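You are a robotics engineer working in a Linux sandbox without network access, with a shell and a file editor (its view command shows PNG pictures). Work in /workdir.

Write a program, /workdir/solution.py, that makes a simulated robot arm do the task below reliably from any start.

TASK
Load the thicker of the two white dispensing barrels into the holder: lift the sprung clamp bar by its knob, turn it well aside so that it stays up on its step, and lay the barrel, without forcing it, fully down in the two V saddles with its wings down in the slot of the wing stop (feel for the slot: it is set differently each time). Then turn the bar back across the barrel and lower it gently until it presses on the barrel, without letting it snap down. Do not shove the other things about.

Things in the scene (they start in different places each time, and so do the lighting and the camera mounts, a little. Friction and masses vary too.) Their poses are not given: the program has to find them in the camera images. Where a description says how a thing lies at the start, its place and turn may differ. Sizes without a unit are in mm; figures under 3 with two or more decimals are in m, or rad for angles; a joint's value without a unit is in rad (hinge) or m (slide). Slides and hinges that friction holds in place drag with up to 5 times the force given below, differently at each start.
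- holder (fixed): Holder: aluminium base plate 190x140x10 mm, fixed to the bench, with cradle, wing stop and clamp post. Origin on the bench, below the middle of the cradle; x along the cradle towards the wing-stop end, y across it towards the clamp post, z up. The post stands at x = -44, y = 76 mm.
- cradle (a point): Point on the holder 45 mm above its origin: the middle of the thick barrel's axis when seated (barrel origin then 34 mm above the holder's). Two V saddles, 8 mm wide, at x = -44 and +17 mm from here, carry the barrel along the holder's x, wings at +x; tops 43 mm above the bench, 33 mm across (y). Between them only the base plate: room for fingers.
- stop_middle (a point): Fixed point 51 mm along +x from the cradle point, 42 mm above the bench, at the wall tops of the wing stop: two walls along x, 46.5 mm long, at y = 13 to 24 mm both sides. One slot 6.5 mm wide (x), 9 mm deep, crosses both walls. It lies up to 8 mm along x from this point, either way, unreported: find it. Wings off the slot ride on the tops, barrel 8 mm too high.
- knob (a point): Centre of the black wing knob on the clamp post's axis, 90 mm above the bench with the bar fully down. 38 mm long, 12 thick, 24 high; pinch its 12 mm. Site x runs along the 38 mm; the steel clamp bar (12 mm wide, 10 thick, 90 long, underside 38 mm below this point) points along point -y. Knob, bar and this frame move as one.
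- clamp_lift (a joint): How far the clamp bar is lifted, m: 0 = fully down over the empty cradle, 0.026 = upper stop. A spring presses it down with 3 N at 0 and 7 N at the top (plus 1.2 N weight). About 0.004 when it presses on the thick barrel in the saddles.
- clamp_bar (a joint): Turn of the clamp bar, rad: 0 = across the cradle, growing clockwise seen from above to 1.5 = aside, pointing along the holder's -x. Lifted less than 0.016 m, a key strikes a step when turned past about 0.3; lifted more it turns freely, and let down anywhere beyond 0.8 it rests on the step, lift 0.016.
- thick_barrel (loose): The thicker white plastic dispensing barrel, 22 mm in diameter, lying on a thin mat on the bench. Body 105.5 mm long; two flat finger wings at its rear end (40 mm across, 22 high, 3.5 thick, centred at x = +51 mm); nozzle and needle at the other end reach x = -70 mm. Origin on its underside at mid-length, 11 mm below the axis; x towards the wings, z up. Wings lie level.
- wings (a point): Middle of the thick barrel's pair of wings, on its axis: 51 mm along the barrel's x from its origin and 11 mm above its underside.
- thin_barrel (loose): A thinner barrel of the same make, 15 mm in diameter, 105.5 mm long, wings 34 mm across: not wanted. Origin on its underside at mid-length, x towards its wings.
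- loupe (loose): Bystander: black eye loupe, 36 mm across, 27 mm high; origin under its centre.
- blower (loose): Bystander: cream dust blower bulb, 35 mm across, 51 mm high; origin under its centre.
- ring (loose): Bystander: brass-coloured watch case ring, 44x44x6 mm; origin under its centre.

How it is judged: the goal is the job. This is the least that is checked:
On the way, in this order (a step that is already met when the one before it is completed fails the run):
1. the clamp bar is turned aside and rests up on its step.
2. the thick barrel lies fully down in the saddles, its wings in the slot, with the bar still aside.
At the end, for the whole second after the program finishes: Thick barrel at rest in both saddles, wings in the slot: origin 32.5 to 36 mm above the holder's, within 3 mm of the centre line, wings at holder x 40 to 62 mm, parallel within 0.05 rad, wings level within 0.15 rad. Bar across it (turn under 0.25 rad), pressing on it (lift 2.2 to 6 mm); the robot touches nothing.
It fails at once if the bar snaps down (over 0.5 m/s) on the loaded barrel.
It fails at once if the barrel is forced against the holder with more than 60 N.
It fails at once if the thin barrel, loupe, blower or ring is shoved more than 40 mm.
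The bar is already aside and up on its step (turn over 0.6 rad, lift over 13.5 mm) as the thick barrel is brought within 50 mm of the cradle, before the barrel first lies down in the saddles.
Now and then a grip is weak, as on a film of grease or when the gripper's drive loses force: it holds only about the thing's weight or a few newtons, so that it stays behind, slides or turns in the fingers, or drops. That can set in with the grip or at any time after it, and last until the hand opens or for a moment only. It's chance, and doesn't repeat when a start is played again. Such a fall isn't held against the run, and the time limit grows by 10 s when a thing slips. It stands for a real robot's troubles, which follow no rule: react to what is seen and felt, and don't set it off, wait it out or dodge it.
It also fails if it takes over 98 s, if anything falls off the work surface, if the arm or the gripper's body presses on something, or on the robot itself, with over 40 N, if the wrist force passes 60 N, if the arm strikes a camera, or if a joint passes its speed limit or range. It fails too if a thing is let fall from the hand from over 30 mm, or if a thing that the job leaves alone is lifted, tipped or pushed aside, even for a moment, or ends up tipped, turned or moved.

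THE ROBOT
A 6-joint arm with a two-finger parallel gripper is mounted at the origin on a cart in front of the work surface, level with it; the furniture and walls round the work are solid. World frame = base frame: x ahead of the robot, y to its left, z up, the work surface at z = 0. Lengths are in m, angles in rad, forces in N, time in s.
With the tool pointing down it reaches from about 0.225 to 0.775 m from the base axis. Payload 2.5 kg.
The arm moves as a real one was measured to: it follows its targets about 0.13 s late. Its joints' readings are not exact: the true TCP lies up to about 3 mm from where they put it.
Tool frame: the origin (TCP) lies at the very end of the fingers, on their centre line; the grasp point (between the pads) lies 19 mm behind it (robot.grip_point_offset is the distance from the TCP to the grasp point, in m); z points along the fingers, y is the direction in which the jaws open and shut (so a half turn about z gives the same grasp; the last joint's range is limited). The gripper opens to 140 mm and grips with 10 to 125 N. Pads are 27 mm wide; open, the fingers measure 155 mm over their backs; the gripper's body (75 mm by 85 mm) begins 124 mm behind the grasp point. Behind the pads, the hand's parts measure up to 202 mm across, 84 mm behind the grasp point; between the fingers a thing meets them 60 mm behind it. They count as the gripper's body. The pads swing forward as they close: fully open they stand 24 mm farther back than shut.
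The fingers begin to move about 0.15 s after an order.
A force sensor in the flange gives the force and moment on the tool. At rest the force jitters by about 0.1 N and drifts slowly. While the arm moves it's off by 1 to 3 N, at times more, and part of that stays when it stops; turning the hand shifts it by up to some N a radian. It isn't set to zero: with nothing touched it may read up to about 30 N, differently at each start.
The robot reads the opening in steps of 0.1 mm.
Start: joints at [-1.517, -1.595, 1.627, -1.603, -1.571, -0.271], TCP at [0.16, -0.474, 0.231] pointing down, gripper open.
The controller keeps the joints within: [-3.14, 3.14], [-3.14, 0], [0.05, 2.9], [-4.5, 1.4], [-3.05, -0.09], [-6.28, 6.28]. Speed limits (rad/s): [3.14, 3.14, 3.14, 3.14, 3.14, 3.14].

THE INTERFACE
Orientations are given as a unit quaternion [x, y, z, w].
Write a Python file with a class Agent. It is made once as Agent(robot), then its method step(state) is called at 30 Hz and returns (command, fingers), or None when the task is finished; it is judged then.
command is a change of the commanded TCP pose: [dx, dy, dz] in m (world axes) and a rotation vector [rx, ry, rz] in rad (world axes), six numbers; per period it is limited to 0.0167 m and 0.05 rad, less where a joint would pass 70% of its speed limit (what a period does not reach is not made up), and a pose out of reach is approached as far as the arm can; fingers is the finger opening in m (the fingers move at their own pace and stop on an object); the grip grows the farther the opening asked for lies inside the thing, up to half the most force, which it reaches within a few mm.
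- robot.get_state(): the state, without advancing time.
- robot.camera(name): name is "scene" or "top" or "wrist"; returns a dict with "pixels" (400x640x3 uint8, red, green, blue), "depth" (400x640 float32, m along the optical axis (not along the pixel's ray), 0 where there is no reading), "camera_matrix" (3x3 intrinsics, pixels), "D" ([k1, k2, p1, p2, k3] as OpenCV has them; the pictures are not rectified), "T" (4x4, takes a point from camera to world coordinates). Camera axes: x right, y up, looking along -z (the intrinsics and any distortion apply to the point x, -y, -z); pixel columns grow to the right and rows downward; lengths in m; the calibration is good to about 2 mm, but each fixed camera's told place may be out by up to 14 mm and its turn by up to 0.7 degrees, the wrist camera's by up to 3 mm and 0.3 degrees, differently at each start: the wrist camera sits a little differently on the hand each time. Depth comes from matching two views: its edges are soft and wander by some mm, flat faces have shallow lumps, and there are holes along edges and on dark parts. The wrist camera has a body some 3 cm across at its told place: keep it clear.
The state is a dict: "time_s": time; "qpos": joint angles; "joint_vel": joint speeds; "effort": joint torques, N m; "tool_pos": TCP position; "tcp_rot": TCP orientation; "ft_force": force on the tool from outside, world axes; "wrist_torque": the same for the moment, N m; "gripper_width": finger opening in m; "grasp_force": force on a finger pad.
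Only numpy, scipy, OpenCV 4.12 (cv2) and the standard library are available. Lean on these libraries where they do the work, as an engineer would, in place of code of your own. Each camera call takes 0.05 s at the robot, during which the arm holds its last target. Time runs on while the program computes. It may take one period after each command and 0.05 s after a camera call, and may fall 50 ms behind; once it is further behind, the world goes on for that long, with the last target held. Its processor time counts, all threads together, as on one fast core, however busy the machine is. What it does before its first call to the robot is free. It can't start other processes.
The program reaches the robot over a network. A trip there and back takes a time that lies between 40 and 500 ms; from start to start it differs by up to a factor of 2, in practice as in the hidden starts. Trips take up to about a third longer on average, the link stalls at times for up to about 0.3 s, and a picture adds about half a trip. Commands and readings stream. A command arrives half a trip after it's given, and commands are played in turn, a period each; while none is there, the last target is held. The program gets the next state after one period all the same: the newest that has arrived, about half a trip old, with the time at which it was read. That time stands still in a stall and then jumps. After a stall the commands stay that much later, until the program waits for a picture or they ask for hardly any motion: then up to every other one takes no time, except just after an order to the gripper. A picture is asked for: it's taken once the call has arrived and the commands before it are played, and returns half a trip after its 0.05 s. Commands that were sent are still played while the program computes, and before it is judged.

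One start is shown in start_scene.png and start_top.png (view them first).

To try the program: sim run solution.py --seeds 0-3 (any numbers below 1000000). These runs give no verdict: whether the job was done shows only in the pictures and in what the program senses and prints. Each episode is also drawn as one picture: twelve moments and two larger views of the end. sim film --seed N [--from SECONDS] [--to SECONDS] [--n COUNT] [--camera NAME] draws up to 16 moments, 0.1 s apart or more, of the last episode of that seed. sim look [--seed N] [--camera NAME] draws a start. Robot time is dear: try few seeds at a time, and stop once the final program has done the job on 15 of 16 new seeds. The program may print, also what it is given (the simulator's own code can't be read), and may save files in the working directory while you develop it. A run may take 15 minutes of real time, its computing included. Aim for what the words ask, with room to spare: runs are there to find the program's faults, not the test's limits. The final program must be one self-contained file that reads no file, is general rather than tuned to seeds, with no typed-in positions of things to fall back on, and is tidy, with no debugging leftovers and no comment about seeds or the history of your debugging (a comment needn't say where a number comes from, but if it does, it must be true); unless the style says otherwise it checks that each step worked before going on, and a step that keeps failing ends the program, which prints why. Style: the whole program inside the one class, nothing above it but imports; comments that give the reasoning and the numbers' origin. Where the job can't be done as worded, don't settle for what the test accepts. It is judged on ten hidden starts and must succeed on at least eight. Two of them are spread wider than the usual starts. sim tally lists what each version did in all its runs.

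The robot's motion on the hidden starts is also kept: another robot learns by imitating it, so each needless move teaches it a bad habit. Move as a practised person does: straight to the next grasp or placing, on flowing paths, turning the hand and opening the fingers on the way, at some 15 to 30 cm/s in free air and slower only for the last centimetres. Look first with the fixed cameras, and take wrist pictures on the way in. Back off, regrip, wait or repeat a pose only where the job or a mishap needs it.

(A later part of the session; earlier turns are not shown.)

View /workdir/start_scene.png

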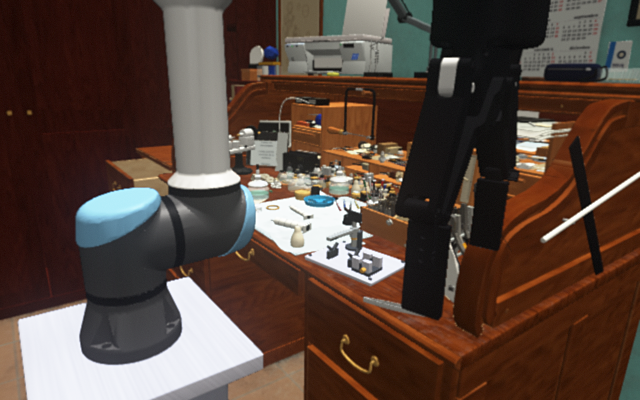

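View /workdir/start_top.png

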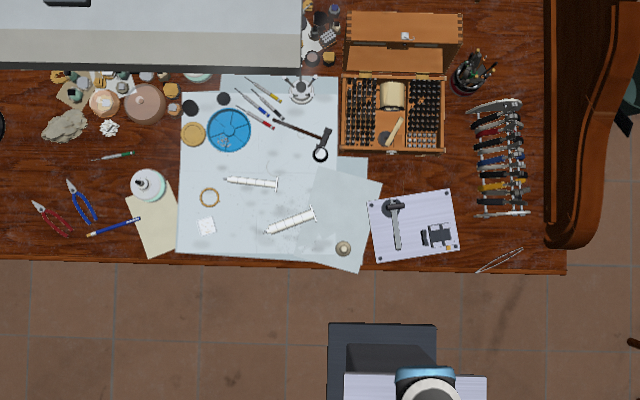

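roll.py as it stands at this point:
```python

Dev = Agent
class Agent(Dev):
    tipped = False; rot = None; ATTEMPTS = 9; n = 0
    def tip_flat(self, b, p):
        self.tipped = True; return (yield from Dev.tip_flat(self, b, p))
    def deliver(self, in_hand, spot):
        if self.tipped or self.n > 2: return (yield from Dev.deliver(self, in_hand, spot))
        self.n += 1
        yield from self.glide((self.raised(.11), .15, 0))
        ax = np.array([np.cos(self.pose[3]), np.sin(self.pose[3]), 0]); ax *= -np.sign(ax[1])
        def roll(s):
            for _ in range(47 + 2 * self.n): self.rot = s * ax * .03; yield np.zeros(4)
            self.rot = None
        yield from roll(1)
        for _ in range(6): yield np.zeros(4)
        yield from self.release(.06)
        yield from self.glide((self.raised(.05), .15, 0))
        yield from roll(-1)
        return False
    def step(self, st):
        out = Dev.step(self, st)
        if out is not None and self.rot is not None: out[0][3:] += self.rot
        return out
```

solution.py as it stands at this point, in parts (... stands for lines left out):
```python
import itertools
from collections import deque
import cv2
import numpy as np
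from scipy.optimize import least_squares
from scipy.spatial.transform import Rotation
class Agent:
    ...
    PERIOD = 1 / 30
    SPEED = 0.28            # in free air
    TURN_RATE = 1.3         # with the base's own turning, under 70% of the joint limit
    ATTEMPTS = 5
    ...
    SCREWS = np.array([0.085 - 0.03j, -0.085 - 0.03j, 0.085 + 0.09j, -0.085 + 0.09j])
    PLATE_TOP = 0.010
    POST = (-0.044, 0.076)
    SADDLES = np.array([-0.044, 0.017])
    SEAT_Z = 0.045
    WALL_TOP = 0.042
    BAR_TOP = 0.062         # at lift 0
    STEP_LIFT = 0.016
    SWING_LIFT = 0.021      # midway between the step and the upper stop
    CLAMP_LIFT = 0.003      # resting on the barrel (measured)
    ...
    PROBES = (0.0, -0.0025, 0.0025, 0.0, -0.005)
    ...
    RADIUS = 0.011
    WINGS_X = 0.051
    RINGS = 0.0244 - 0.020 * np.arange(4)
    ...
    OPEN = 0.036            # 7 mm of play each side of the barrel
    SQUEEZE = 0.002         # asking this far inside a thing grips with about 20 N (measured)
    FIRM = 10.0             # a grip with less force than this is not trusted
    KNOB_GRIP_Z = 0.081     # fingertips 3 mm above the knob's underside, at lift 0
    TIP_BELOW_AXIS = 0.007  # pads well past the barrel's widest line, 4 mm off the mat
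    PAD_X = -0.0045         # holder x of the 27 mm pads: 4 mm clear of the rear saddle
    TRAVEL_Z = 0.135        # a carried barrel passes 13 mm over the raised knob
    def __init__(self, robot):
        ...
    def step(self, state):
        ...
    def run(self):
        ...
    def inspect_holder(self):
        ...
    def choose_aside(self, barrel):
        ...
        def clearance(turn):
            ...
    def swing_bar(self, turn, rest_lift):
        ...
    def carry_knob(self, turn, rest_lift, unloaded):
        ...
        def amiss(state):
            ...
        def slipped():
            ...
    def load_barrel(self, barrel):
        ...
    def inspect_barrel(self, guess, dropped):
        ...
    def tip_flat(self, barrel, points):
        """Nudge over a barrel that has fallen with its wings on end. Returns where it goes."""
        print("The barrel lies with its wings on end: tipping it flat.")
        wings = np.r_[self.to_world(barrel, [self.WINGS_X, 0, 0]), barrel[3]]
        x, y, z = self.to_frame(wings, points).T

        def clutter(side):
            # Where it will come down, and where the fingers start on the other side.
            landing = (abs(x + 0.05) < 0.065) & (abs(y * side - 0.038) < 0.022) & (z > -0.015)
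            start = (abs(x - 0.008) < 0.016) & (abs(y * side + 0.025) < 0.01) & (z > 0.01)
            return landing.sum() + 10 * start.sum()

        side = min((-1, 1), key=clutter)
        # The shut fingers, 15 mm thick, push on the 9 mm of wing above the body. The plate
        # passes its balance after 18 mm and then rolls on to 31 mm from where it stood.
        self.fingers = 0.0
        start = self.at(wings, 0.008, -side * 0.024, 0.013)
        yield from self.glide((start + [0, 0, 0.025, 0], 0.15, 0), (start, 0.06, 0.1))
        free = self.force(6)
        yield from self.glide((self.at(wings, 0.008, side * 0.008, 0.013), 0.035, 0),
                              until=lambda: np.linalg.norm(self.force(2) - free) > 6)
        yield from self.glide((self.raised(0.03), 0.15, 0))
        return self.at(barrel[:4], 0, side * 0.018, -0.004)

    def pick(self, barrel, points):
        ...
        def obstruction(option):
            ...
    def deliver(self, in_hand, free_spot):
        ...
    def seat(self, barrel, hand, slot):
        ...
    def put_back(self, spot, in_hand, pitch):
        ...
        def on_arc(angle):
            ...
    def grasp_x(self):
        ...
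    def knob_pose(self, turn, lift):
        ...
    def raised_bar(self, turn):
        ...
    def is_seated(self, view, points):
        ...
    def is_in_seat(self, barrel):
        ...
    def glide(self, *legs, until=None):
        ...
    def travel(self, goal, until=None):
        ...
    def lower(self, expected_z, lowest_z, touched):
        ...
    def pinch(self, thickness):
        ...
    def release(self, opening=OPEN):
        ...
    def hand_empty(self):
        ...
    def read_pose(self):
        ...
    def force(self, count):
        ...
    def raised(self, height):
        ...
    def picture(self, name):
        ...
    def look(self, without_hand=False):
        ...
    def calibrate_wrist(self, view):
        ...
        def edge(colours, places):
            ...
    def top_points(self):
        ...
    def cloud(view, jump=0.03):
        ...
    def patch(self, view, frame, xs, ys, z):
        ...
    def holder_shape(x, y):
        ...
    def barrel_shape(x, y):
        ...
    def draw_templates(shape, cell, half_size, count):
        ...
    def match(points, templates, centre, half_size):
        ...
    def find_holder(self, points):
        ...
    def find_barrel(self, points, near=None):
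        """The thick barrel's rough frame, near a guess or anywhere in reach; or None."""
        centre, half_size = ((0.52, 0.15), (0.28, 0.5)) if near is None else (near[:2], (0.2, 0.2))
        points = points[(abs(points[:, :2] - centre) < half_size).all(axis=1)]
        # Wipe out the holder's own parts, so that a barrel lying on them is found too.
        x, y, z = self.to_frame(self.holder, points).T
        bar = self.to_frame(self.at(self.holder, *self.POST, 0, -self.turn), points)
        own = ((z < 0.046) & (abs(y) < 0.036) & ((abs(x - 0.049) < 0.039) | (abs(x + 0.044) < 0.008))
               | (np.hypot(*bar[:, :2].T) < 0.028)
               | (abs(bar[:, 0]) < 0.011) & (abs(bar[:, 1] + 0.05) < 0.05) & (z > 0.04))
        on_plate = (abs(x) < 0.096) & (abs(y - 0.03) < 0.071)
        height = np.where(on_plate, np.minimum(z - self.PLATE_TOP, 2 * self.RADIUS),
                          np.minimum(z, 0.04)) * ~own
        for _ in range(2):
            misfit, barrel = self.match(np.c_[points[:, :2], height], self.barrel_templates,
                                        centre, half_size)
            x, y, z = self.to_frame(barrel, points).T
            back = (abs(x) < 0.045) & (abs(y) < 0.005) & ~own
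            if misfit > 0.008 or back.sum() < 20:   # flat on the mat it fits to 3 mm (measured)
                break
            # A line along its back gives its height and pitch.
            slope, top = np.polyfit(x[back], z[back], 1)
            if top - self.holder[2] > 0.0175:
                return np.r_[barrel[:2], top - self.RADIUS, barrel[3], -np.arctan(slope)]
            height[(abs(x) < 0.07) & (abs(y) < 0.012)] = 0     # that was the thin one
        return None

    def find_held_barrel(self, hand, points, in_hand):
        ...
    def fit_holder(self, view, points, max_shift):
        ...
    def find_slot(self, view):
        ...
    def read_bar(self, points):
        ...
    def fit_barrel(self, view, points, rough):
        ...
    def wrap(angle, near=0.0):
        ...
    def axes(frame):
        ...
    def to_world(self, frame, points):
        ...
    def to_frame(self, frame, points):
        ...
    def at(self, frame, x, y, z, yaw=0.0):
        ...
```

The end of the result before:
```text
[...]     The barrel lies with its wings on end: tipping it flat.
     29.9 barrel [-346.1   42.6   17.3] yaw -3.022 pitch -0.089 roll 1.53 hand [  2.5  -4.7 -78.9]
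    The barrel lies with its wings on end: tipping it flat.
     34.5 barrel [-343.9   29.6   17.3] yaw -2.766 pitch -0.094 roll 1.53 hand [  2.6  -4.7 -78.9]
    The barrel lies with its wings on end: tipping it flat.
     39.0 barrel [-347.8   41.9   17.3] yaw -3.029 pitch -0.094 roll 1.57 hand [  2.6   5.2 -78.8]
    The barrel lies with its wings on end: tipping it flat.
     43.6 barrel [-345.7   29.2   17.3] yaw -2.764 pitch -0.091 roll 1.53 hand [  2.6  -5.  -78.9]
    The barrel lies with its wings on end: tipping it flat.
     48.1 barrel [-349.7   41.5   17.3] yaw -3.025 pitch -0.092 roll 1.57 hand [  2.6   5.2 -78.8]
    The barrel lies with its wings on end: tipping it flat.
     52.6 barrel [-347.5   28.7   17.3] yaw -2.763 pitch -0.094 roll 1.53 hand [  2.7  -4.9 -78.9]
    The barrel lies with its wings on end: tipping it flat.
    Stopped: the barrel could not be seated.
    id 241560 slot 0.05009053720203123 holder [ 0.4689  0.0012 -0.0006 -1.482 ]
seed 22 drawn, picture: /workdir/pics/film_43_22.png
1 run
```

```bash
cd /workdir; python3 - <<'E'
s=open('solution.py').read()
def between(a,b,new):
    global s
    i=s.index(a);j=s.index(b,i);s=s[:i]+new+s[j:]
between("        # The shut fingers","        yield from self.glide((self.raised(0.03), 0.15, 0))\n        return self.at(barrel[:4]",'''        # The shut fingers, 15 mm thick, push on the 9 mm of wing above the body. They rise
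        # with the pushed side as it turns about the far corner, or their friction would hold
        # it down and it would only slide. It passes its balance after some 18 mm.
        self.fingers = 0.0
        start, *stroke = (self.at(wings, 0.008, side * across, up) for across, up in
                          ((-0.024, 0.009), (-0.010, 0.017), (0.010, 0.021)))
        yield from self.glide((start + [0, 0, 0.025, 0], 0.15, 0), (start, 0.06, 0.1))
        free = self.force(6)
        yield from self.glide(*((pose, 0.05, 0.17) for pose in stroke),
                              until=lambda: np.linalg.norm(self.force(2) - free) > 6)
''')
s=s.replace("(abs(y * side + 0.025) < 0.01) & (z > 0.01)","(abs(y * side + 0.025) < 0.01) & (z > 0.006)")
open('solution.py','w').write(s)
E
sed -i 's/ATTEMPTS = 9/ATTEMPTS = 5/' roll.py; cat solution.py hook.py roll.py > devr.py; sim run devr.py --seeds 22
```

```text
seed 22: ran (42.64 s, 0.95 s of it while the program computed)
  peaks (forces smoothed over 0.04 s; joint_speed as a share of its limit): {'wrist_N': 12.81, 'joint_speed': 0.7}
  printed:
      3.4 bar True 0.067 -0.5
      7.8 lower 1.0s end -0.9 mm True
      8.1 bar True 1.327 15.6
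     10.8 barrel [-354.7    6.8   12.8] yaw 2.918 pitch -0.006 roll 0.00 hand [  7.5  -0.  -77.8]
     19.1 barrel [-341.2   68.5   17.4] yaw 2.737 pitch -0.086 roll 1.53 hand [  3.4 -62.6 -76.6]
     20.6 barrel [-340.7   68.5   17.5] yaw 2.742 pitch -0.092 roll 1.53 hand [  3.   -0.3 -82.8]
    The barrel lies with its wings on end: tipping it flat.
     25.1 barrel [-351.5   41.4   12.8] yaw 2.813 pitch -0.000 roll 0.04 hand [  2.7  11.2 -83.6]
     30.6 barrel [  0.3   0.6 104.8] yaw -0.001 pitch 0.000 roll 0.04 hand [3.5 0.1 6.9]
     33.0 lower 1.5s end -0.8 mm True
     35.1 bar True 1.328 15.5
     35.1 barrel [ 0.1 -0.3 44.7] yaw -0.003 pitch 0.000 roll 0.00 hand [ 83.6  21.4 -94. ]
     40.0 lower 1.9s end -0.8 mm True
     40.4 bar True -0.023 2.8
     41.3 barrel [ 0.1  0.1 44.8] yaw -0.009 pitch -0.003 roll 0.00 hand [ 43.4 -76.2 -38.6]
    Done: the barrel is seated and the bar presses on it.
    id 241560 slot 0.050088701856532226 holder [ 0.4686  0.0015 -0.0007 -1.4822]
seed 22 drawn, picture: /workdir/pics/film_44_22.png
1 run
```

```bash
cd /workdir; sed -i 's/0, side \* 0.018, -0.004)/0, side * 0.025, -0.004)/; s/((0.52, 0.15), (0.28, 0.5))/((0.52, 0.2), (0.28, 0.52))/' solution.py; sed -n 1,440p solution.py; awk 'length>105' solution.py
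```

```text
import itertools
from collections import deque

import cv2
import numpy as np
from scipy.optimize import least_squares
from scipy.spatial.transform import Rotation


class Agent:
    """Opens the clamp, lays the thick barrel in the cradle and closes the clamp on it.

    The top camera finds things roughly; wrist pictures on the way in fix them to about
    0.5 mm; every setting-down ends by touch. The job is a generator that yields one
    change of the hand's pose per period.

    The hand always points down, so a pose or frame is [x, y, z, yaw], with z up. The
    hand's x points to its camera and the jaws move along its y. A barrel's frame lies
    on its axis and may go on with its pitch (positive with the wings down) and its roll.
    Units are m, rad, N and s. Sizes are the task's unless they are called measured.
    """

    PERIOD = 1 / 30
    SPEED = 0.28            # in free air
    TURN_RATE = 1.3         # with the base's own turning, under 70% of the joint limit
    ATTEMPTS = 5

    # Holder, in its own frame. The plate's middle lies at y = 30 mm and its four dark
    # screws (written x + iy) 10 mm in from its edges: measured in wrist pictures.
    SCREWS = np.array([0.085 - 0.03j, -0.085 - 0.03j, 0.085 + 0.09j, -0.085 + 0.09j])
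    PLATE_TOP = 0.010
    POST = (-0.044, 0.076)
    SADDLES = np.array([-0.044, 0.017])
    SEAT_Z = 0.045
    WALL_TOP = 0.042
    BAR_TOP = 0.062         # at lift 0
    STEP_LIFT = 0.016
    SWING_LIFT = 0.021      # midway between the step and the upper stop
    CLAMP_LIFT = 0.003      # resting on the barrel (measured)
    # Where to feel for the slot, from where it is seen: it leaves the wings 1.5 mm each way.
    PROBES = (0.0, -0.0025, 0.0025, 0.0, -0.005)

    # Barrel. The four dark graduation rings were measured in wrist pictures.
    RADIUS = 0.011
    WINGS_X = 0.051
    RINGS = 0.0244 - 0.020 * np.arange(4)

    # Hand.
    OPEN = 0.036            # 7 mm of play each side of the barrel
    SQUEEZE = 0.002         # asking this far inside a thing grips with about 20 N (measured)
    FIRM = 10.0             # a grip with less force than this is not trusted
    KNOB_GRIP_Z = 0.081     # fingertips 3 mm above the knob's underside, at lift 0
    TIP_BELOW_AXIS = 0.007  # pads well past the barrel's widest line, 4 mm off the mat
    PAD_X = -0.0045         # holder x of the 27 mm pads: 4 mm clear of the rear saddle
    TRAVEL_Z = 0.135        # a carried barrel passes 13 mm over the raised knob

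    def __init__(self, robot):
        self.robot = robot
        # Templates are drawn before the first call to the robot, while time is free.
        self.holder_templates = self.draw_templates(self.holder_shape, 0.006, 0.145, 48)
        self.barrel_templates = self.draw_templates(self.barrel_shape, 0.003, 0.078, 60)
        self.state = robot.get_state()
        self.pose = self.read_pose()        # as commanded from here on
        self.start = self.pose.copy()
        self.fingers = self.state["gripper_width"]
        self.recent = deque([self.state], maxlen=6)
        self.mount_error = np.zeros(3)      # of the wrist camera, in its own axes
        self.hand_in_camera = None
        self.holder = self.slot = None      # the holder's frame; the slot's x in it
        self.top_error = np.zeros(3)        # takes top-camera places to wrist-camera ones
        self.turn = self.lift = 0.0         # of the bar, as last seen
        self.misses = 0                     # times the wings have landed beside the slot
        self.job = self.run()

    def step(self, state):
        if state["time_s"] > self.state["time_s"]:      # a stalled link repeats the last state
            self.recent.append(state)
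        self.state = state
        try:
            change = next(self.job)
        except StopIteration:
            return None
        except RuntimeError as reason:
            print(f"Stopped: {reason}.")
            return None
        self.pose = self.pose + change
        return np.r_[change[:3], 0.0, 0.0, change[3]], self.fingers

    # ------------------------------------------------------------------ the job

    def run(self):
        self.calibrate_wrist(self.picture("wrist"))
        points = self.top_points()
        self.holder = self.find_holder(points)
        barrel = self.find_barrel(points)
        if barrel is None:
            raise RuntimeError("the top camera shows no thick barrel")

        yield from self.inspect_holder()
        barrel[:3] += self.top_error
        yield from self.swing_bar(self.choose_aside(barrel), self.STEP_LIFT)
        yield from self.load_barrel(barrel)
        last_look = yield from self.swing_bar(0.0, self.CLAMP_LIFT)
        yield from self.glide((self.raised(0.045), 0.15, 0))
        if not self.is_seated(*last_look):
            raise RuntimeError("the barrel no longer looks seated under the bar")
        print("Done: the barrel is seated and the bar presses on it.")

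    def inspect_holder(self):
        """Fly to just above the knob and measure the holder, the slot and the bar."""
        rough = self.holder
        self.fingers = 0.05     # wide enough not to hide the bar, given the top camera's error
        for _ in range(self.ATTEMPTS):
            over_knob = self.at(self.holder, self.POST[0] - 0.01, self.POST[1], 0.14)
            yield from self.glide((over_knob, self.SPEED, 0))
            view, points = self.look()
            if self.fit_holder(view, points, 0.05) and self.read_bar(points):
                self.slot = self.find_slot(view)
                self.top_error = self.holder[:3] - rough[:3]
                return
        raise RuntimeError("the wrist camera cannot make out the holder and its bar")

    def choose_aside(self, barrel):
        """The widest turn at which the bar keeps out of the hand's way at the barrel.

        Turned aside, the bar overhangs the plate by up to 40 mm, at a height where the
        hand measures 40 by 98 mm (measured). All these turns are well onto the step.
        """
        def clearance(turn):
            bar = self.to_frame(barrel[:4], self.raised_bar(turn))
            x, y = abs(bar[:, :2] - [self.grasp_x(), 0]).T
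            to_hand = np.maximum(x - 0.02, y - 0.049)
            to_barrel = np.maximum(x - 0.07, y - 0.02)
            return min(to_hand.min(), to_barrel.min(), 0.02)
        return max((1.35, 1.2, 1.1, 1.0), key=clearance)

    def swing_bar(self, turn, rest_lift):
        """Lift the bar by its knob, turn it and set it down. Returns the checking look."""
        for _ in range(self.ATTEMPTS):
            self.fingers = self.OPEN
            grip = self.knob_pose(self.turn, self.lift)
            legs = [(grip, 0.08, 0.2)]
            if self.pose[2] > grip[2] + 0.035:      # line up before passing the knob's top
                legs.insert(0, (grip + [0, 0, 0.035, 0], 0.12, 0))
            yield from self.glide(*legs)
            unloaded = yield from self.pinch(0.012)
            if unloaded is not None:
                yield from self.carry_knob(turn, rest_lift, unloaded)
            yield from self.release()
            view, points = self.look()
            if not self.read_bar(points):
                raise RuntimeError("the bar is not to be seen")
            if abs(self.turn - turn) < 0.16 and abs(self.lift - rest_lift) < 0.002:
                return view, points
            print(f"The bar lies at turn {self.turn:.2f}, lift {self.lift:.4f}: gripping again.")
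        raise RuntimeError("the bar keeps ending up in the wrong place")

    def carry_knob(self, turn, rest_lift, unloaded):
        """With the knob in the fingers: up, round and down until the bar is borne."""
        lift_zero = self.holder[2] + self.KNOB_GRIP_Z
        twist_zero = self.state["wrist_torque"][2]

        def amiss(state):
            # The bar pulls down with 4.2 N at lift 0 and 8.2 N at 26 mm; a sound grip reads
            # within 1 N of that, and turning takes about 0.1 N m (both measured), far less
            # than a key that has dropped against the step.
            lift = state["tool_pos"][2] - lift_zero
            shortfall = 4.2 + 154 * lift - (unloaded[2] - state["ft_force"][2])
            return (lift > self.lift + 0.002 and shortfall > 1.7
                    or abs(state["wrist_torque"][2] - twist_zero) > 0.8
                    or state["grasp_force"] < self.FIRM)

        def slipped():
            return all(amiss(state) for state in list(self.recent)[-3:])

        whole_way = yield from self.glide((self.knob_pose(self.turn, self.SWING_LIFT), 0.05, 0),
                                          (self.knob_pose(turn, self.SWING_LIFT), 0.05, 0.12),
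                                          until=slipped)
        if not whole_way:
            print("The knob slipped.")
            if self.holder[3] - self.pose[3] > 0.3:
                rest_lift = self.STEP_LIFT
            else:
                rest_lift = min(rest_lift, self.lift)
        # Slipped or not, the fingers may open only once the hand pushes rather than pulls.
        yield from self.lower(lift_zero + rest_lift, lift_zero - 0.001,
                              lambda: self.force(2)[2] - unloaded[2] > 1.0)

    def load_barrel(self, barrel):
        """Bring the barrel into the cradle, from wherever it ends up after a mishap."""
        free_spot, dropped = None, False
        for _ in range(self.ATTEMPTS):
            barrel, points = yield from self.inspect_barrel(barrel, dropped)
            if free_spot is None:
                free_spot = barrel
            laid, dropped = self.is_in_seat(barrel), False
            if barrel[5] > 1.2 and barrel[2] - self.holder[2] < 0.022:
                barrel = yield from self.tip_flat(barrel, points)
            elif not laid and (yield from self.pick(barrel, points)):
                in_hand = self.to_frame(self.pose, barrel[:3])
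                laid = yield from self.deliver(in_hand, free_spot)
                left_at = self.at(self.read_pose(), *in_hand)
                dropped = not laid and all(np.hypot(*(left_at[:2] - place[:2])) > 0.02
                                           for place in (barrel, free_spot))
                on_holder = np.hypot(*(left_at - self.holder)[:2]) < 0.08
                left_at[2] = self.holder[2] + (self.SEAT_Z if on_holder else self.RADIUS)
                barrel = left_at
            if laid:
                self.fingers = self.OPEN
                over_knob = self.knob_pose(self.turn, self.lift + 0.042)
                yield from self.travel(over_knob)
                view, points = self.look()
                self.fit_holder(view, points, 0.005)
                if not self.read_bar(points) or self.turn < 0.8:
                    raise RuntimeError("the bar has not stayed aside")
                if self.is_seated(view, points):
                    return
                print("The barrel is not down in its seat: taking it again.")
        raise RuntimeError("the barrel could not be seated")

    def inspect_barrel(self, guess, dropped):
        """Fly to above the barrel, camera over its wings, and measure how it lies."""
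        stood_back = False
        for _ in range(self.ATTEMPTS):
            self.fingers = self.OPEN
            # Of the two ways round, take the one with less turning to here and on to the
            # cradle, within the last joint's range (which ends near yaw -5.5).
            midway = max((self.pose[3] + self.holder[3]) / 2, -2.15)
            guess = np.r_[guess[:3], self.wrap(guess[3], midway)]
            if abs(self.wrap(guess[3] - self.pose[3])) < 0.3 and self.pose[3] > -5.4:
                guess[3] = self.wrap(guess[3], self.pose[3])
            # A dropped barrel may have bounced: first have the place well ahead of the hand,
            # which hides what lies beside it. Stay high then, and also near the knob.
            over = self.at(guess, -0.07 if dropped else self.grasp_x(), 0, 0.08)
            if dropped or np.hypot(*(over - self.knob_pose(0, 0))[:2]) < 0.07:
                over[2] = self.holder[2] + self.TRAVEL_Z
            yield from self.travel(over)
            view, points = self.look(without_hand=True)
            rough = self.find_barrel(points, guess)
            barrel = None if rough is None else self.fit_barrel(view, points, rough)
            guess = rough if barrel is None else barrel
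            dropped = False
            if guess is not None and (abs(self.wrap(guess[3] - over[3])) > 0.3
                                      or np.hypot(*(guess[:2] - over[:2])) > 0.04):
                continue    # seen from too far off, perhaps half hidden: go over it
            if barrel is not None:
                barrel[3] = self.wrap(barrel[3], over[3])
                return barrel, points
            if stood_back:
                break
            # Stand back along the way in, out of the top camera's view of the bench.
            print("The barrel is not here: looking from above.")
            aside = (self.start + self.knob_pose(0, 0.1)) / 2
            yield from self.glide((self.raised(aside[2] - self.pose[2]), 0.2, 0), (aside, 0.22, 0.5))
            guess, stood_back = self.find_barrel(self.top_points()), True
            if guess is None:
                break
        raise RuntimeError("the thick barrel is not to be found")

    def tip_flat(self, barrel, points):
        """Nudge over a barrel that has fallen with its wings on end. Returns where it goes."""
        print("The barrel lies with its wings on end: tipping it flat.")
        wings = np.r_[self.to_world(barrel, [self.WINGS_X, 0, 0]), barrel[3]]
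        x, y, z = self.to_frame(wings, points).T

        def clutter(side):
            # Where it will come down, and where the fingers start on the other side.
            landing = (abs(x + 0.05) < 0.065) & (abs(y * side - 0.038) < 0.022) & (z > -0.015)
            start = (abs(x - 0.008) < 0.016) & (abs(y * side + 0.025) < 0.01) & (z > 0.006)
            return landing.sum() + 10 * start.sum()

        side = min((-1, 1), key=clutter)
        # The shut fingers, 15 mm thick, push on the 9 mm of wing above the body. They rise
        # with the pushed side as it turns about the far corner, or their friction would hold
        # it down and it would only slide. It passes its balance after some 18 mm.
        self.fingers = 0.0
        start, *stroke = (self.at(wings, 0.008, side * across, up) for across, up in
                          ((-0.024, 0.009), (-0.010, 0.017), (0.010, 0.021)))
        yield from self.glide((start + [0, 0, 0.025, 0], 0.15, 0), (start, 0.06, 0.1))
        free = self.force(6)
        yield from self.glide(*((pose, 0.05, 0.17) for pose in stroke),
                              until=lambda: np.linalg.norm(self.force(2) - free) > 6)
        yield from self.glide((self.raised(0.03), 0.15, 0))
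        return self.at(barrel[:4], 0, side * 0.025, -0.004)

    def pick(self, barrel, points):
        """Grip the barrel where the fingers have room. Says whether it is in them."""
        nearby = points[np.hypot(*(points[:, :2] - barrel[:2]).T) < 0.07]
        x, y, z = self.to_frame(barrel[:4], np.r_[nearby, self.raised_bar(self.turn)]).T
        z = z + self.TIP_BELOW_AXIS

        def obstruction(option):
            # How far above the grip the sinking hand would meet something. Each finger is
            # 27 by 7.5 mm; 60 mm up the hand widens. Margins of 2 mm; ten points are noise.
            along, opening = option
            fingers = (abs(x - along) < 0.0155) & (abs(y) > 0.0145) & (abs(y) < opening / 2 + 0.0095)
            links = (abs(x - along) < 0.022) & (abs(y) < 0.051)
            return np.sort(np.r_[z[fingers], z[links] - 0.06, np.zeros(10)])[-10]

        options = itertools.product(self.grasp_x() - np.arange(6) * 0.003, (self.OPEN, 0.029))
        along, self.fingers = option = min(options, key=obstruction)
        grip = self.at(barrel, along, 0, 0) - [0, 0, self.TIP_BELOW_AXIS, 0]
        if obstruction(option) == 0:
            yield from self.glide((grip + [0, 0, 0.045, 0], 0.15, 0), (grip, 0.08, 0.25))
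        else:
            # The margins may still let it pass, so try by feel. Stopped short, the pads
            # will do as long as they reach past the barrel's widest line.
            risk = grip + [0, 0, obstruction(option) + 0.001, 0]
            yield from self.glide((risk + [0, 0, 0.03, 0], 0.15, 0), (risk + [0, 0, 0.005, 0], 0.06, 0.1))
            free = self.force(6)
            yield from self.lower(risk[2], grip[2], lambda: self.force(2)[2] - free[2] > 3)
            if self.pose[2] > grip[2] + 0.005:
                raise RuntimeError("there is no room for the fingers beside the barrel")
            yield from self.glide((self.raised(0.0013), 0.05, 0))
        if (yield from self.pinch(2 * self.RADIUS)) is not None:
            return True
        print("No firm grip on the barrel.")
        yield from self.release(option[1])
        return False

    def deliver(self, in_hand, free_spot):
        """Carry the barrel to the cradle and lay it in. Says whether it was left there."""
        over_cradle = self.at(self.holder, self.slot - self.WINGS_X - in_hand[0], 0, 0.095)
        for _ in self.PROBES:
            yield from self.travel(over_cradle, until=self.hand_empty)
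            if self.hand_empty():
                print("The barrel slipped out of the fingers.")
                return False
            view, points = self.look()
            self.fit_holder(view, points, 0.005)
            rough = self.find_held_barrel(view["hand"], points, in_hand)
            barrel = self.fit_barrel(view, points, rough) if abs(rough[4]) < 0.2 else None
            # The saddles level a slight pitch; a barrel that has slid far would bring the
            # pads down on one of them.
            if (barrel is None or not -0.05 < barrel[4] < 0.12 or barrel[5] > 0.2
                    or not -0.024 < self.slot - self.WINGS_X
                    - self.to_frame(view["hand"], barrel[:3])[0] < -0.002):
                print("The barrel has shifted in the fingers: putting it down for a new grip.")
                yield from self.put_back(free_spot, in_hand, rough[4])
                return False
            slot = self.slot + self.PROBES[self.misses % len(self.PROBES)]
            if (yield from self.seat(barrel, view["hand"], slot)):
                yield from self.release()
                return True
            self.misses += 1
            print("The wings touched the walls, not the slot.")
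        raise RuntimeError("the slot cannot be found by sight or touch")

    def seat(self, barrel, hand, slot):
        """Lower the barrel until it touches. Says whether the wings went into the slot."""
        # Aim the wings' lower edge at the slot and the axis along the saddles.
        pitch = barrel[4]
        origin_x = slot - self.WINGS_X + 0.007 * pitch
        # The slot's floor lies 1 mm under the seated wings.
        origin_z = self.SEAT_Z + max(*(pitch * (self.SADDLES - origin_x)),
                                     pitch * self.WINGS_X - 0.001)
        goal = self.at(self.at(self.holder, origin_x, 0, origin_z),
                       *self.to_frame(barrel[:4], hand[:3]), self.wrap(hand[3] - barrel[3]))
        free = self.force(6)
        # Wings off the slot would land 8 mm early, so the feeling begins above that.
        yield from self.glide((goal + [0, 0, 0.0115, 0], 0.09, 0))
        yield from self.lower(goal[2], goal[2] - 0.002,
                              lambda: np.linalg.norm((self.force(2) - free) * [0.5, 0.5, 1]) > 3)
        # On the walls, the barrel may tip in the fingers, but it stops some 3 mm high.
        return self.pose[2] < goal[2] + 0.0005

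    def put_back(self, spot, in_hand, pitch):
        """Lay a barrel that hangs askew on its old spot, swinging it about its low end."""
        reach = self.WINGS_X + in_hand[0] if pitch > 0 else 0.07 - in_hand[0]
        level = self.at(spot[:4], *(-in_hand))
        level[3] = self.wrap(level[3], max(self.pose[3], -2.15))

        def on_arc(angle):
            return self.at(level, np.sign(pitch) * reach * (1 - np.cos(angle)), 0,
                           reach * np.sin(angle) + 0.001)

        touch = on_arc(abs(pitch))
        yield from self.travel(touch + [0, 0, 0.015, 0])
        free = self.force(6)
        yield from self.lower(touch[2], touch[2], lambda: self.force(2)[2] - free[2] > 3)
        arc = [(on_arc(angle), 0.03, 0.2) for angle in np.linspace(abs(pitch), 0, 7)[1:]]
        yield from self.glide(*arc, until=lambda: self.force(2)[2] - free[2] > 20)
        yield from self.release()

    def grasp_x(self):
        """Barrel x to grip: as near its middle as lets the pads go between the saddles."""
        return min(0.0, self.PAD_X - (self.slot - self.WINGS_X))

    def knob_pose(self, turn, lift):
        return self.at(self.holder, *self.POST, self.KNOB_GRIP_Z + lift, -turn)

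    def raised_bar(self, turn):
        """Points along the top edges of the bar and of its knob, resting on the step."""
        bar = [(x, y, self.BAR_TOP) for x in (-0.006, 0.006) for y in np.linspace(-0.09, 0, 90)]
        knob = [(x, y, 0.102) for x in np.linspace(-0.019, 0.019, 38) for y in (-0.006, 0.006)]
        return self.to_world(self.at(self.holder, *self.POST, self.STEP_LIFT, -turn), bar + knob)

    def is_seated(self, view, points):
        expected = self.at(self.holder, self.slot - self.WINGS_X, 0, self.SEAT_Z)
        barrel = self.fit_barrel(view, points, expected)
        return barrel is not None and self.is_in_seat(barrel)

    def is_in_seat(self, barrel):
        x, y, z = self.to_frame(self.holder, barrel[:3])
        # Between the walls' ends, it can lie this low and level only with its wings in the slot.
        return (abs(x + self.WINGS_X - self.slot) < 0.007 and abs(y) < 0.003
                and abs(z - self.SEAT_Z) < 0.002 and abs(barrel[4]) < 0.04 and barrel[5] < 0.3
                and abs(self.wrap(barrel[3] - self.holder[3])) < 0.04)

    # ------------------------------------------------------------------ moving and feeling

    def glide(self, *legs, until=None):
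        """Move through legs of (goal, speed, seconds of overlap with the leg before).

        Each leg eases in and out, and overlapping legs add up, which rounds the corners.
        Returns False if `until` cut the move short.
        """
        changes, here = np.zeros((0, 4)), self.pose
        for goal, speed, overlap in legs:
            way, here = goal - here, goal
            seconds = max(np.linalg.norm(way[:3]) / speed, abs(way[3]) / self.TURN_RATE)
            ease = np.hanning(14 if speed > 0.1 or abs(way[3]) > 0.3 else 8)[1:-1]
            rate = np.convolve(np.ones(int(seconds / self.PERIOD) + 1), ease)
            first = max(len(changes) - round(overlap / self.PERIOD), 0)
            changes = np.pad(changes, ((0, max(first + len(rate) - len(changes), 0)), (0, 0)))
            changes[first:first + len(rate)] += np.outer(rate / rate.sum(), way)
        for change in changes:
            if until is not None and until():
                return False
            yield change
        return True

    def travel(self, goal, until=None):
        """Go to a pose in one arc over the knob, or straight if it is close by."""
        if np.hypot(*(goal - self.pose)[:2]) < 0.01 and abs(goal[3] - self.pose[3]) < 0.1:
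            return (yield from self.glide((goal, 0.15, 0), until=until))
        height = max(self.holder[2] + self.TRAVEL_Z, goal[2])
        rise = height - self.pose[2]
        # Set off sideways half way up, when the fingers are about clear of what they left.
        legs = [(np.r_[goal[:2], height, goal[3]], self.SPEED, (max(rise, 0) / 0.22 + 0.4) / 2),
            yield from self.glide((risk + [0, 0, 0.03, 0], 0.15, 0), (risk + [0, 0, 0.005, 0], 0.06, 0.1))
            misfit, _, place, _ = cv2.minMaxLoc(cv2.matchTemplate(heights, height, cv2.TM_SQDIFF, mask=area))
            fits.append((np.sqrt(abs(misfit) / area.sum()), *(corner + np.add(place, half) * cell), 0, yaw))
```

```bash
cd /workdir; python3 - <<'E'
s=open('solution.py').read()
def rep(a,b):
    global s
    assert s.count(a)==1,a
    s=s.replace(a,b)
rep("0.15, 0), (risk + [0, 0, 0.005, 0], 0.06, 0.1))","0.15, 0),\n                                  (risk + [0, 0, 0.005, 0], 0.06, 0.1))")
rep('''            misfit, _, place, _ = cv2.minMaxLoc(cv2.matchTemplate(heights, height, cv2.TM_SQDIFF, mask=area))
            fits.append((np.sqrt(abs(misfit) / area.sum()), *(corner + np.add(place, half) * cell), 0, yaw))
''','''            squares = cv2.matchTemplate(heights, height, cv2.TM_SQDIFF, mask=area)
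            least, _, place, _ = cv2.minMaxLoc(squares)
            x, y = corner + np.add(place, half) * cell
            fits.append((np.sqrt(abs(least) / area.sum()), x, y, 0, yaw))
''')
rep("            barrel, points = yield from self.inspect_barrel(barrel, dropped)","            barrel, points = yield from self.inspect_barrel(barrel, dropped)")
rep("            if barrel[5] > 1.2 and barrel[2] - self.holder[2] < 0.022:\n","            if barrel[5] > 1.2 and barrel[2] - self.holder[2] < 0.022:     # on the bench, wings on end\n")
rep("    The top camera finds things roughly; wrist pictures on the way in fix them to about\n    0.5 mm; every","    The top camera finds things roughly; wrist pictures on the way in fix them to within\n    a millimetre; every")
rep("every setting-down ends by touch. The job is a generator that yields one\n    change of the hand's pose per period.","every setting-down ends by touch. The job is a generator that yields\n    one change of the hand's pose per period.")
open('solution.py','w').write(s)
E
sim run solution.py --seeds 100-107 | grep -v -e drawn -e printed
```

```text
seed 100: ran (28.95 s, 0.39 s of it while the program computed)
  peaks (forces smoothed over 0.04 s; joint_speed as a share of its limit): {'wrist_N': 10.15, 'joint_speed': 0.44}
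    Done: the barrel is seated and the bar presses on it.
seed 101: ran (26.18 s, 0.33 s of it while the program computed)
  peaks (forces smoothed over 0.04 s; joint_speed as a share of its limit): {'wrist_N': 15.13, 'joint_speed': 0.44}
    Done: the barrel is seated and the bar presses on it.
seed 102: ran (26.54 s, 0.42 s of it while the program computed)
  peaks (forces smoothed over 0.04 s; joint_speed as a share of its limit): {'wrist_N': 12.32, 'joint_speed': 0.43}
    Done: the barrel is seated and the bar presses on it.
seed 103: ran (27.06 s, 0.35 s of it while the program computed)
  peaks (forces smoothed over 0.04 s; joint_speed as a share of its limit): {'wrist_N': 16.32, 'joint_speed': 0.53}
    Done: the barrel is seated and the bar presses on it.
seed 104: ran (27.11 s, 0.39 s of it while the program computed)
  peaks (forces smoothed over 0.04 s; joint_speed as a share of its limit): {'wrist_N': 9.05, 'joint_speed': 0.42}
    Done: the barrel is seated and the bar presses on it.
seed 105: ran (27.92 s, 0.34 s of it while the program computed)
  peaks (forces smoothed over 0.04 s; joint_speed as a share of its limit): {'wrist_N': 17.73, 'joint_speed': 0.43}
    Done: the barrel is seated and the bar presses on it.
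seed 106: ran (27.27 s, 0.57 s of it while the program computed)
  peaks (forces smoothed over 0.04 s; joint_speed as a share of its limit): {'wrist_N': 16.77, 'joint_speed': 0.44}
    Done: the barrel is seated and the bar presses on it.
seed 107: ran (28.76 s, 0.64 s of it while the program computed)
  peaks (forces smoothed over 0.04 s; joint_speed as a share of its limit): {'wrist_N': 18.45, 'joint_speed': 0.51}
    The barrel slipped out of the fingers.
    Done: the barrel is seated and the bar presses on it.
8 run
```

```bash
cd /workdir; sim run solution.py --seeds 108-115 | grep -v -e printed; ls pics | grep _107
```

```text
seed 108: ran (25.16 s, 0.52 s of it while the program computed)
  peaks (forces smoothed over 0.04 s; joint_speed as a share of its limit): {'wrist_N': 13.21, 'joint_speed': 0.44}
    Done: the barrel is seated and the bar presses on it.
seed 109: ran (25.92 s, 0.5 s of it while the program computed)
  peaks (forces smoothed over 0.04 s; joint_speed as a share of its limit): {'wrist_N': 12.78, 'joint_speed': 0.48}
    Done: the barrel is seated and the bar presses on it.
seed 110: ran (26.52 s, 0.53 s of it while the program computed)
  peaks (forces smoothed over 0.04 s; joint_speed as a share of its limit): {'wrist_N': 12.85, 'joint_speed': 0.44}
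    Done: the barrel is seated and the bar presses on it.
seed 111: ran (25.38 s, 0.51 s of it while the program computed)
  peaks (forces smoothed over 0.04 s; joint_speed as a share of its limit): {'wrist_N': 13.15, 'joint_speed': 0.44}
    Done: the barrel is seated and the bar presses on it.
seed 112: ran (26.94 s, 0.63 s of it while the program computed)
  peaks (forces smoothed over 0.04 s; joint_speed as a share of its limit): {'wrist_N': 12.37, 'joint_speed': 0.43}
    Done: the barrel is seated and the bar presses on it.
seed 113: ran (26.78 s, 0.64 s of it while the program computed)
  peaks (forces smoothed over 0.04 s; joint_speed as a share of its limit): {'wrist_N': 10.1, 'joint_speed': 0.44}
    Done: the barrel is seated and the bar presses on it.
seed 114: ran (24.86 s, 0.47 s of it while the program computed)
  peaks (forces smoothed over 0.04 s; joint_speed as a share of its limit): {'wrist_N': 12.92, 'joint_speed': 0.58}
    Done: the barrel is seated and the bar presses on it.
seed 115: ran (25.68 s, 0.52 s of it while the program computed)
  peaks (forces smoothed over 0.04 s; joint_speed as a share of its limit): {'wrist_N': 16.34, 'joint_speed': 0.58}
    Done: the barrel is seated and the bar presses on it.
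seed 108 drawn, picture: /workdir/pics/film_60_108.png
seed 109 drawn, picture: /workdir/pics/film_60_109.png
seed 110 drawn, picture: /workdir/pics/film_60_110.png
seed 111 drawn, picture: /workdir/pics/film_60_111.png
seed 112 drawn, picture: /workdir/pics/film_60_112.png
seed 113 drawn, picture: /workdir/pics/film_60_113.png
seed 114 drawn, picture: /workdir/pics/film_60_114.png
seed 115 drawn, picture: /workdir/pics/film_60_115.png
8 run
film_52_107.png
```

```bash
cd /workdir; python3 -c "
import cv2,glob,numpy as np
r=[]
for s in range(100,116):
    im=cv2.imread(glob.glob('pics/film_*_%d.png'%s)[0]);c=cv2.resize(im[730:990,230:470],None,fx=1.8,fy=1.8);cv2.putText(c,str(s),(5,25),0,.8,(0,255,255),2);r.append(c)
cv2.imwrite('m.png',np.vstack([np.hstack(r[i:i+4]) for i in range(0,16,4)]))"; sim film --seed 107 --from 9 --to 20 --n 12 --camera top; sim tally | tail -8; head -12 solution.py
```

View /workdir/m.png

```text
picture: /workdir/pics/part_1_107.png
version 15, devf.py: 3 runs, on seeds 1-3; peak wrist force 15 N, highest fall 109 mm, largest shift of a thing to be left alone 0 mm
version 16, devr.py: 1 runs, on seeds 22; peak wrist force 13 N, highest fall 2 mm, largest shift of a thing to be left alone 0 mm
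version 17, devr.py: 1 runs, on seeds 22; peak wrist force 49 N, highest fall 0 mm, largest shift of a thing to be left alone 0 mm
version 18, devr.py: 1 runs, on seeds 22; peak wrist force 46 N, highest fall 0 mm, largest shift of a thing to be left alone 0 mm
version 19, devr.py: 1 runs, on seeds 22; peak wrist force 13 N, highest fall 11 mm, largest shift of a thing to be left alone 0 mm
version 20, devr.py: 1 runs, on seeds 22; peak wrist force 14 N, highest fall 29 mm, largest shift of a thing to be left alone 3 mm
version 21, devr.py: 1 runs, on seeds 22; peak wrist force 13 N, highest fall 36 mm, largest shift of a thing to be left alone 3 mm
version 22, solution.py as it stands: 16 runs, on seeds 100-115; peak wrist force 18 N, highest fall 0 mm, largest shift of a thing to be left alone 0 mm
import itertools
from collections import deque

import cv2
import numpy as np
from scipy.optimize import least_squares
from scipy.spatial.transform import Rotation


class Agent:
    """Opens the clamp, lays the thick barrel in the cradle and closes the clamp on it.
```

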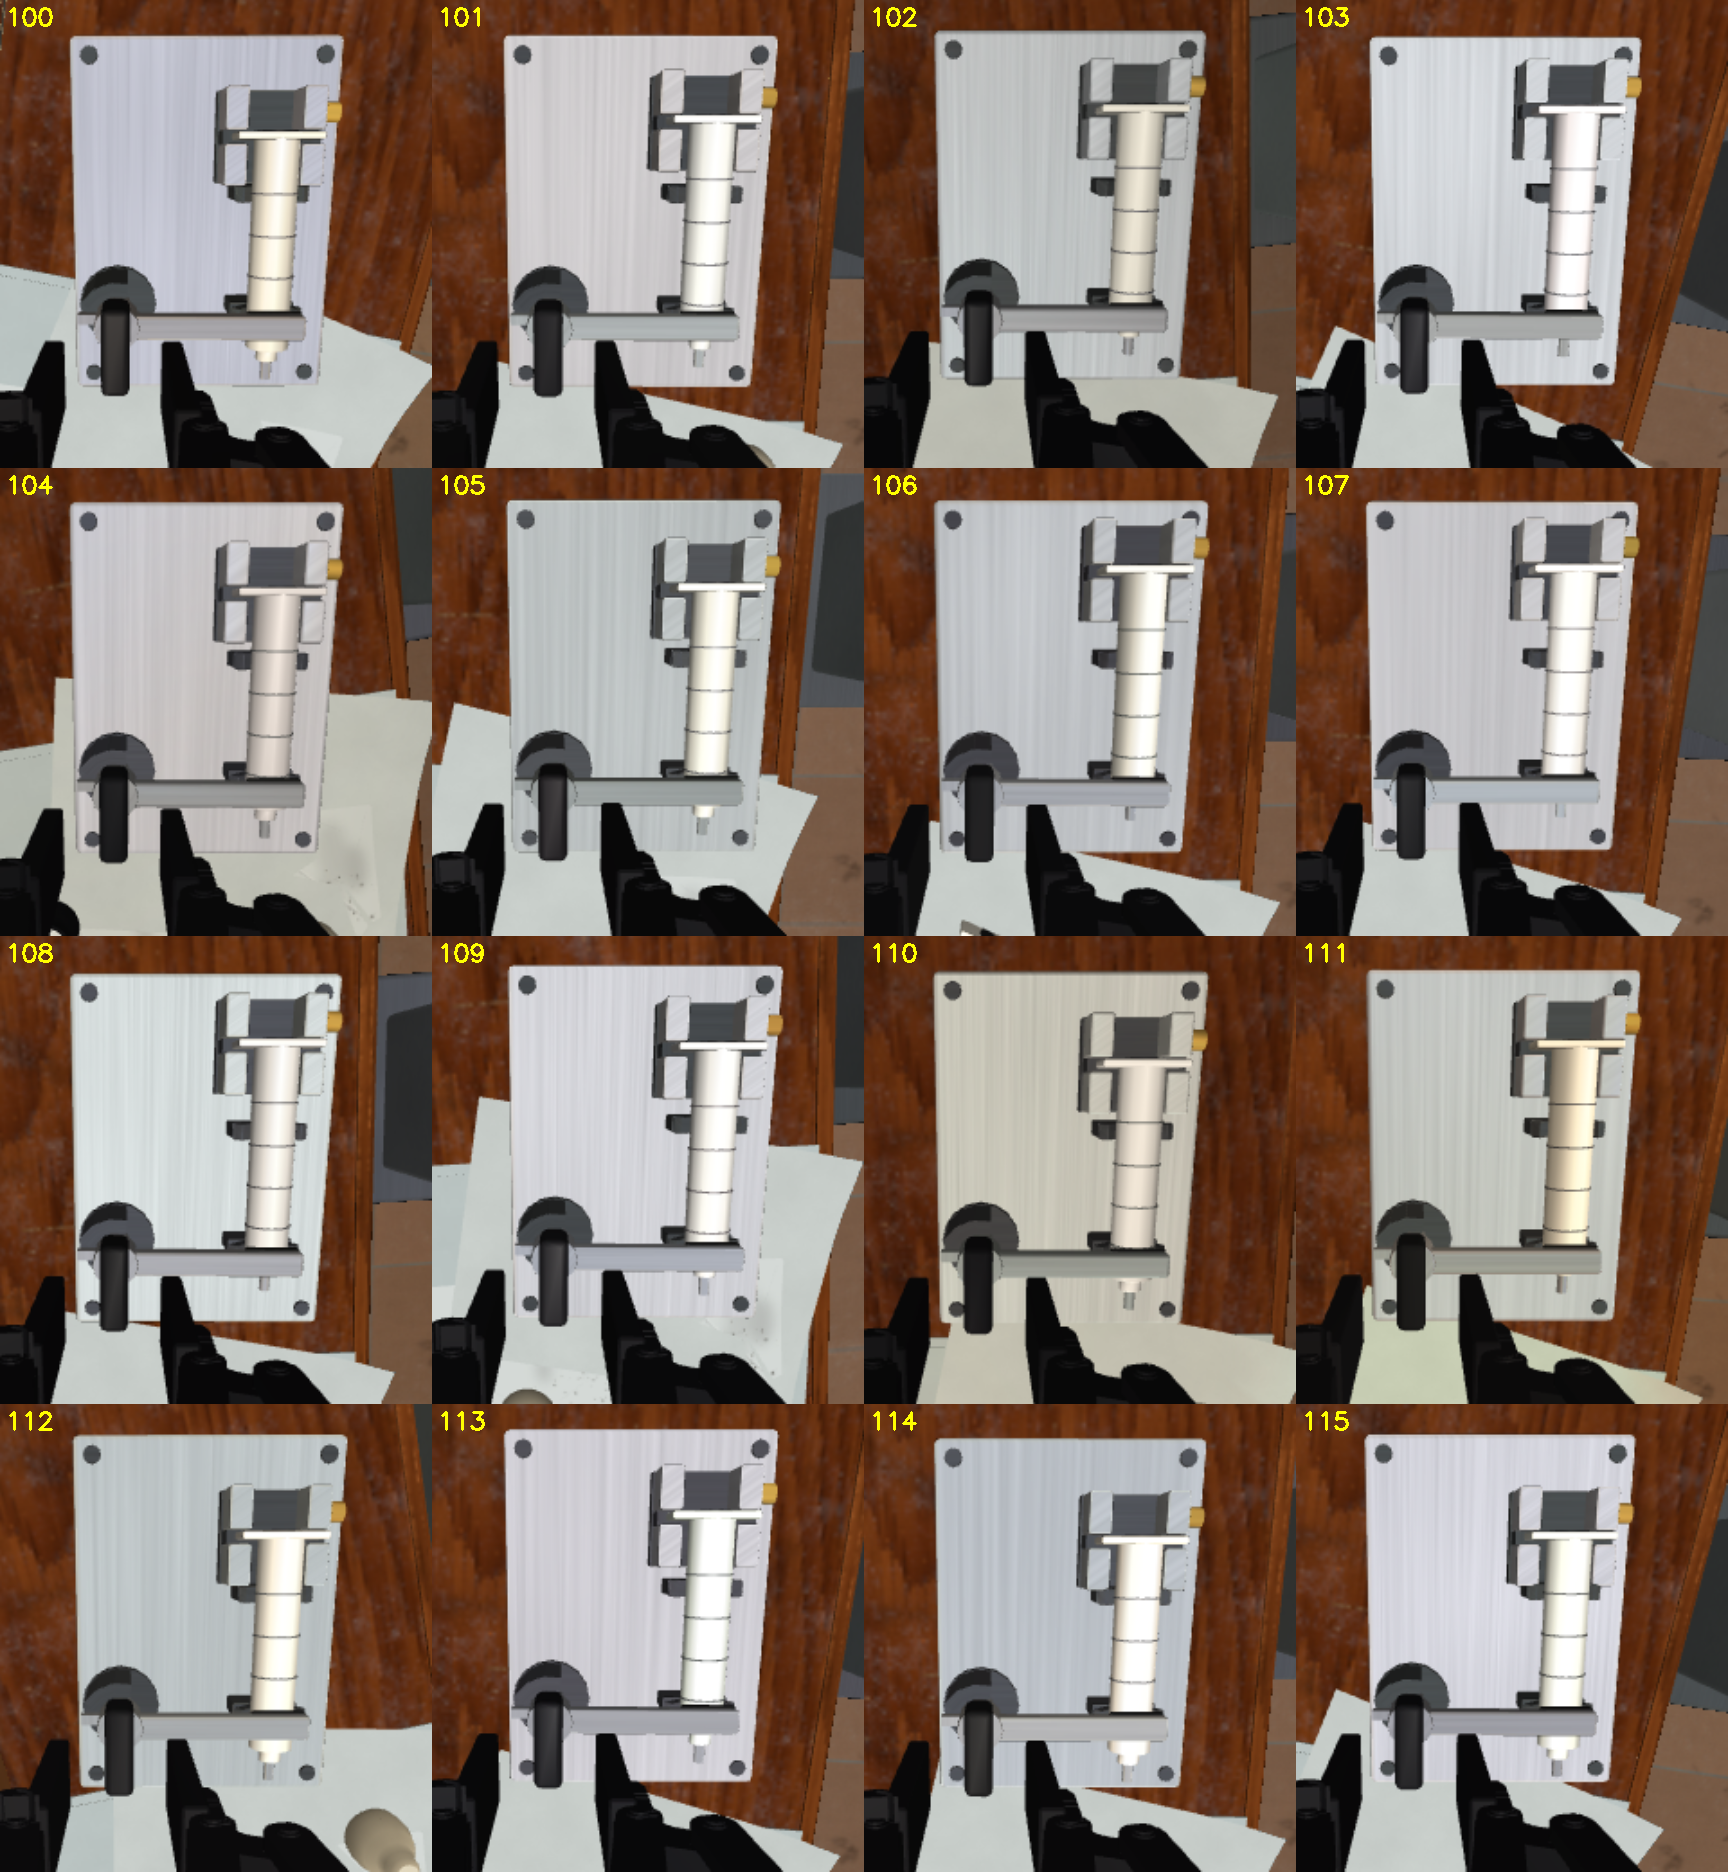

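```bash
cd /workdir; sim tally; mkdir -p dev && mv cap.py ex.py v1.py hook.py fault.py roll.py dev*.py t?.py u.py lg.py *.sh m*.png d dev/; rm -rf __pycache__; ls
```

```text
versions 1-10: 31 runs
version 11, devf.py: 1 runs, on seeds 22; peak wrist force 12 N, highest fall 70 mm, largest shift of a thing to be left alone 6 mm
version 12, devf.py: 1 runs, on seeds 23; peak wrist force 22 N, highest fall 17 mm, largest shift of a thing to be left alone 0 mm
version 13, devf.py: 1 runs, on seeds 21; peak wrist force 14 N, highest fall 72 mm, largest shift of a thing to be left alone 47 mm
version 14, devf.py: 1 runs, on seeds 22; peak wrist force 48 N, highest fall 68 mm, largest shift of a thing to be left alone 0 mm
version 15, devf.py: 3 runs, on seeds 1-3; peak wrist force 15 N, highest fall 109 mm, largest shift of a thing to be left alone 0 mm
version 16, devr.py: 1 runs, on seeds 22; peak wrist force 13 N, highest fall 2 mm, largest shift of a thing to be left alone 0 mm
version 17, devr.py: 1 runs, on seeds 22; peak wrist force 49 N, highest fall 0 mm, largest shift of a thing to be left alone 0 mm
version 18, devr.py: 1 runs, on seeds 22; peak wrist force 46 N, highest fall 0 mm, largest shift of a thing to be left alone 0 mm
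version 19, devr.py: 1 runs, on seeds 22; peak wrist force 13 N, highest fall 11 mm, largest shift of a thing to be left alone 0 mm
version 20, devr.py: 1 runs, on seeds 22; peak wrist force 14 N, highest fall 29 mm, largest shift of a thing to be left alone 3 mm
version 21, devr.py: 1 runs, on seeds 22; peak wrist force 13 N, highest fall 36 mm, largest shift of a thing to be left alone 3 mm
version 22, solution.py as it stands: 16 runs, on seeds 100-115; peak wrist force 18 N, highest fall 0 mm, largest shift of a thing to be left alone 0 mm
dev
pics
solution.py
start_scene.png
start_top.png
```

```bash
cd /workdir; sim film --seed 21 --from 12.8 --to 18.8 --n 16 --camera wrist; cp pics/$(ls -t pics | head -1) dev/m.png
```

View /workdir/dev/m.png

```text
picture: /workdir/pics/part_2_21.png
```

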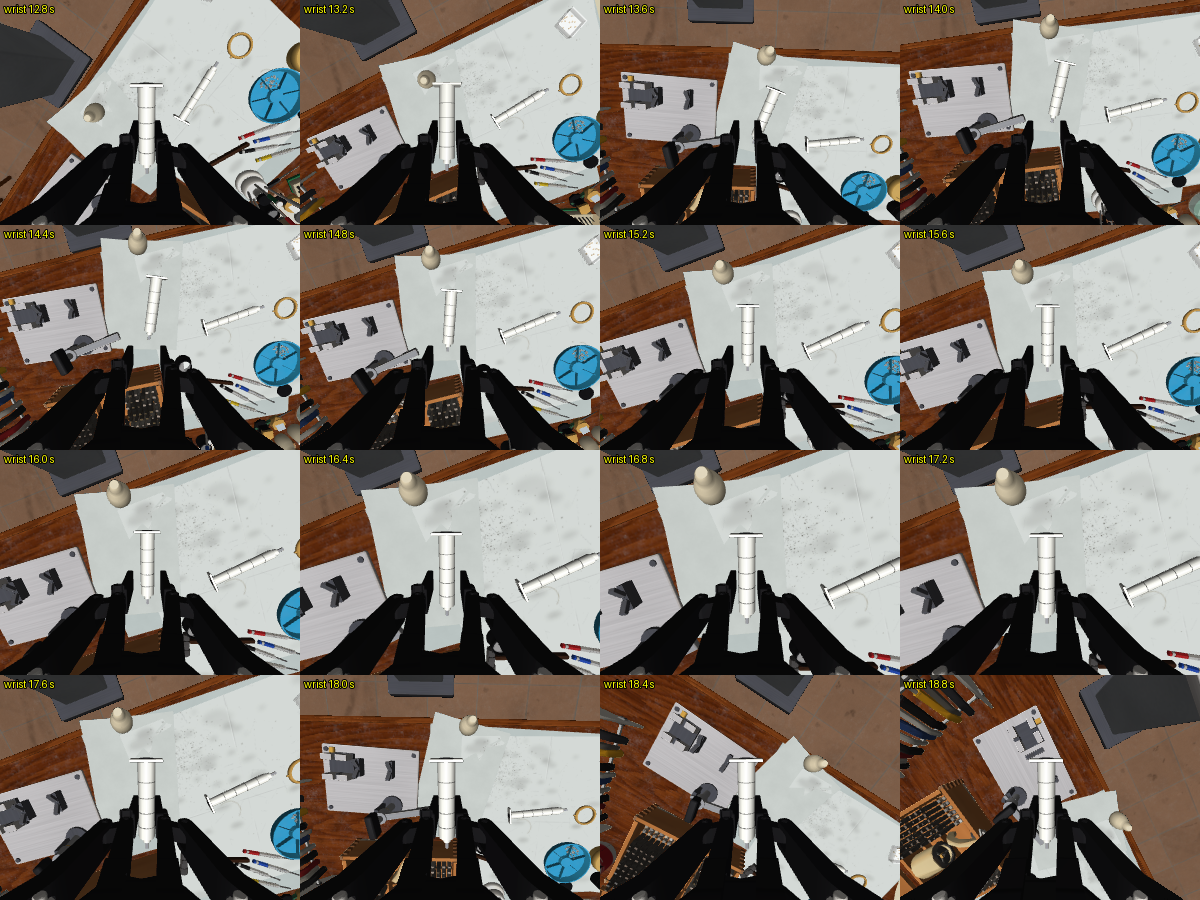

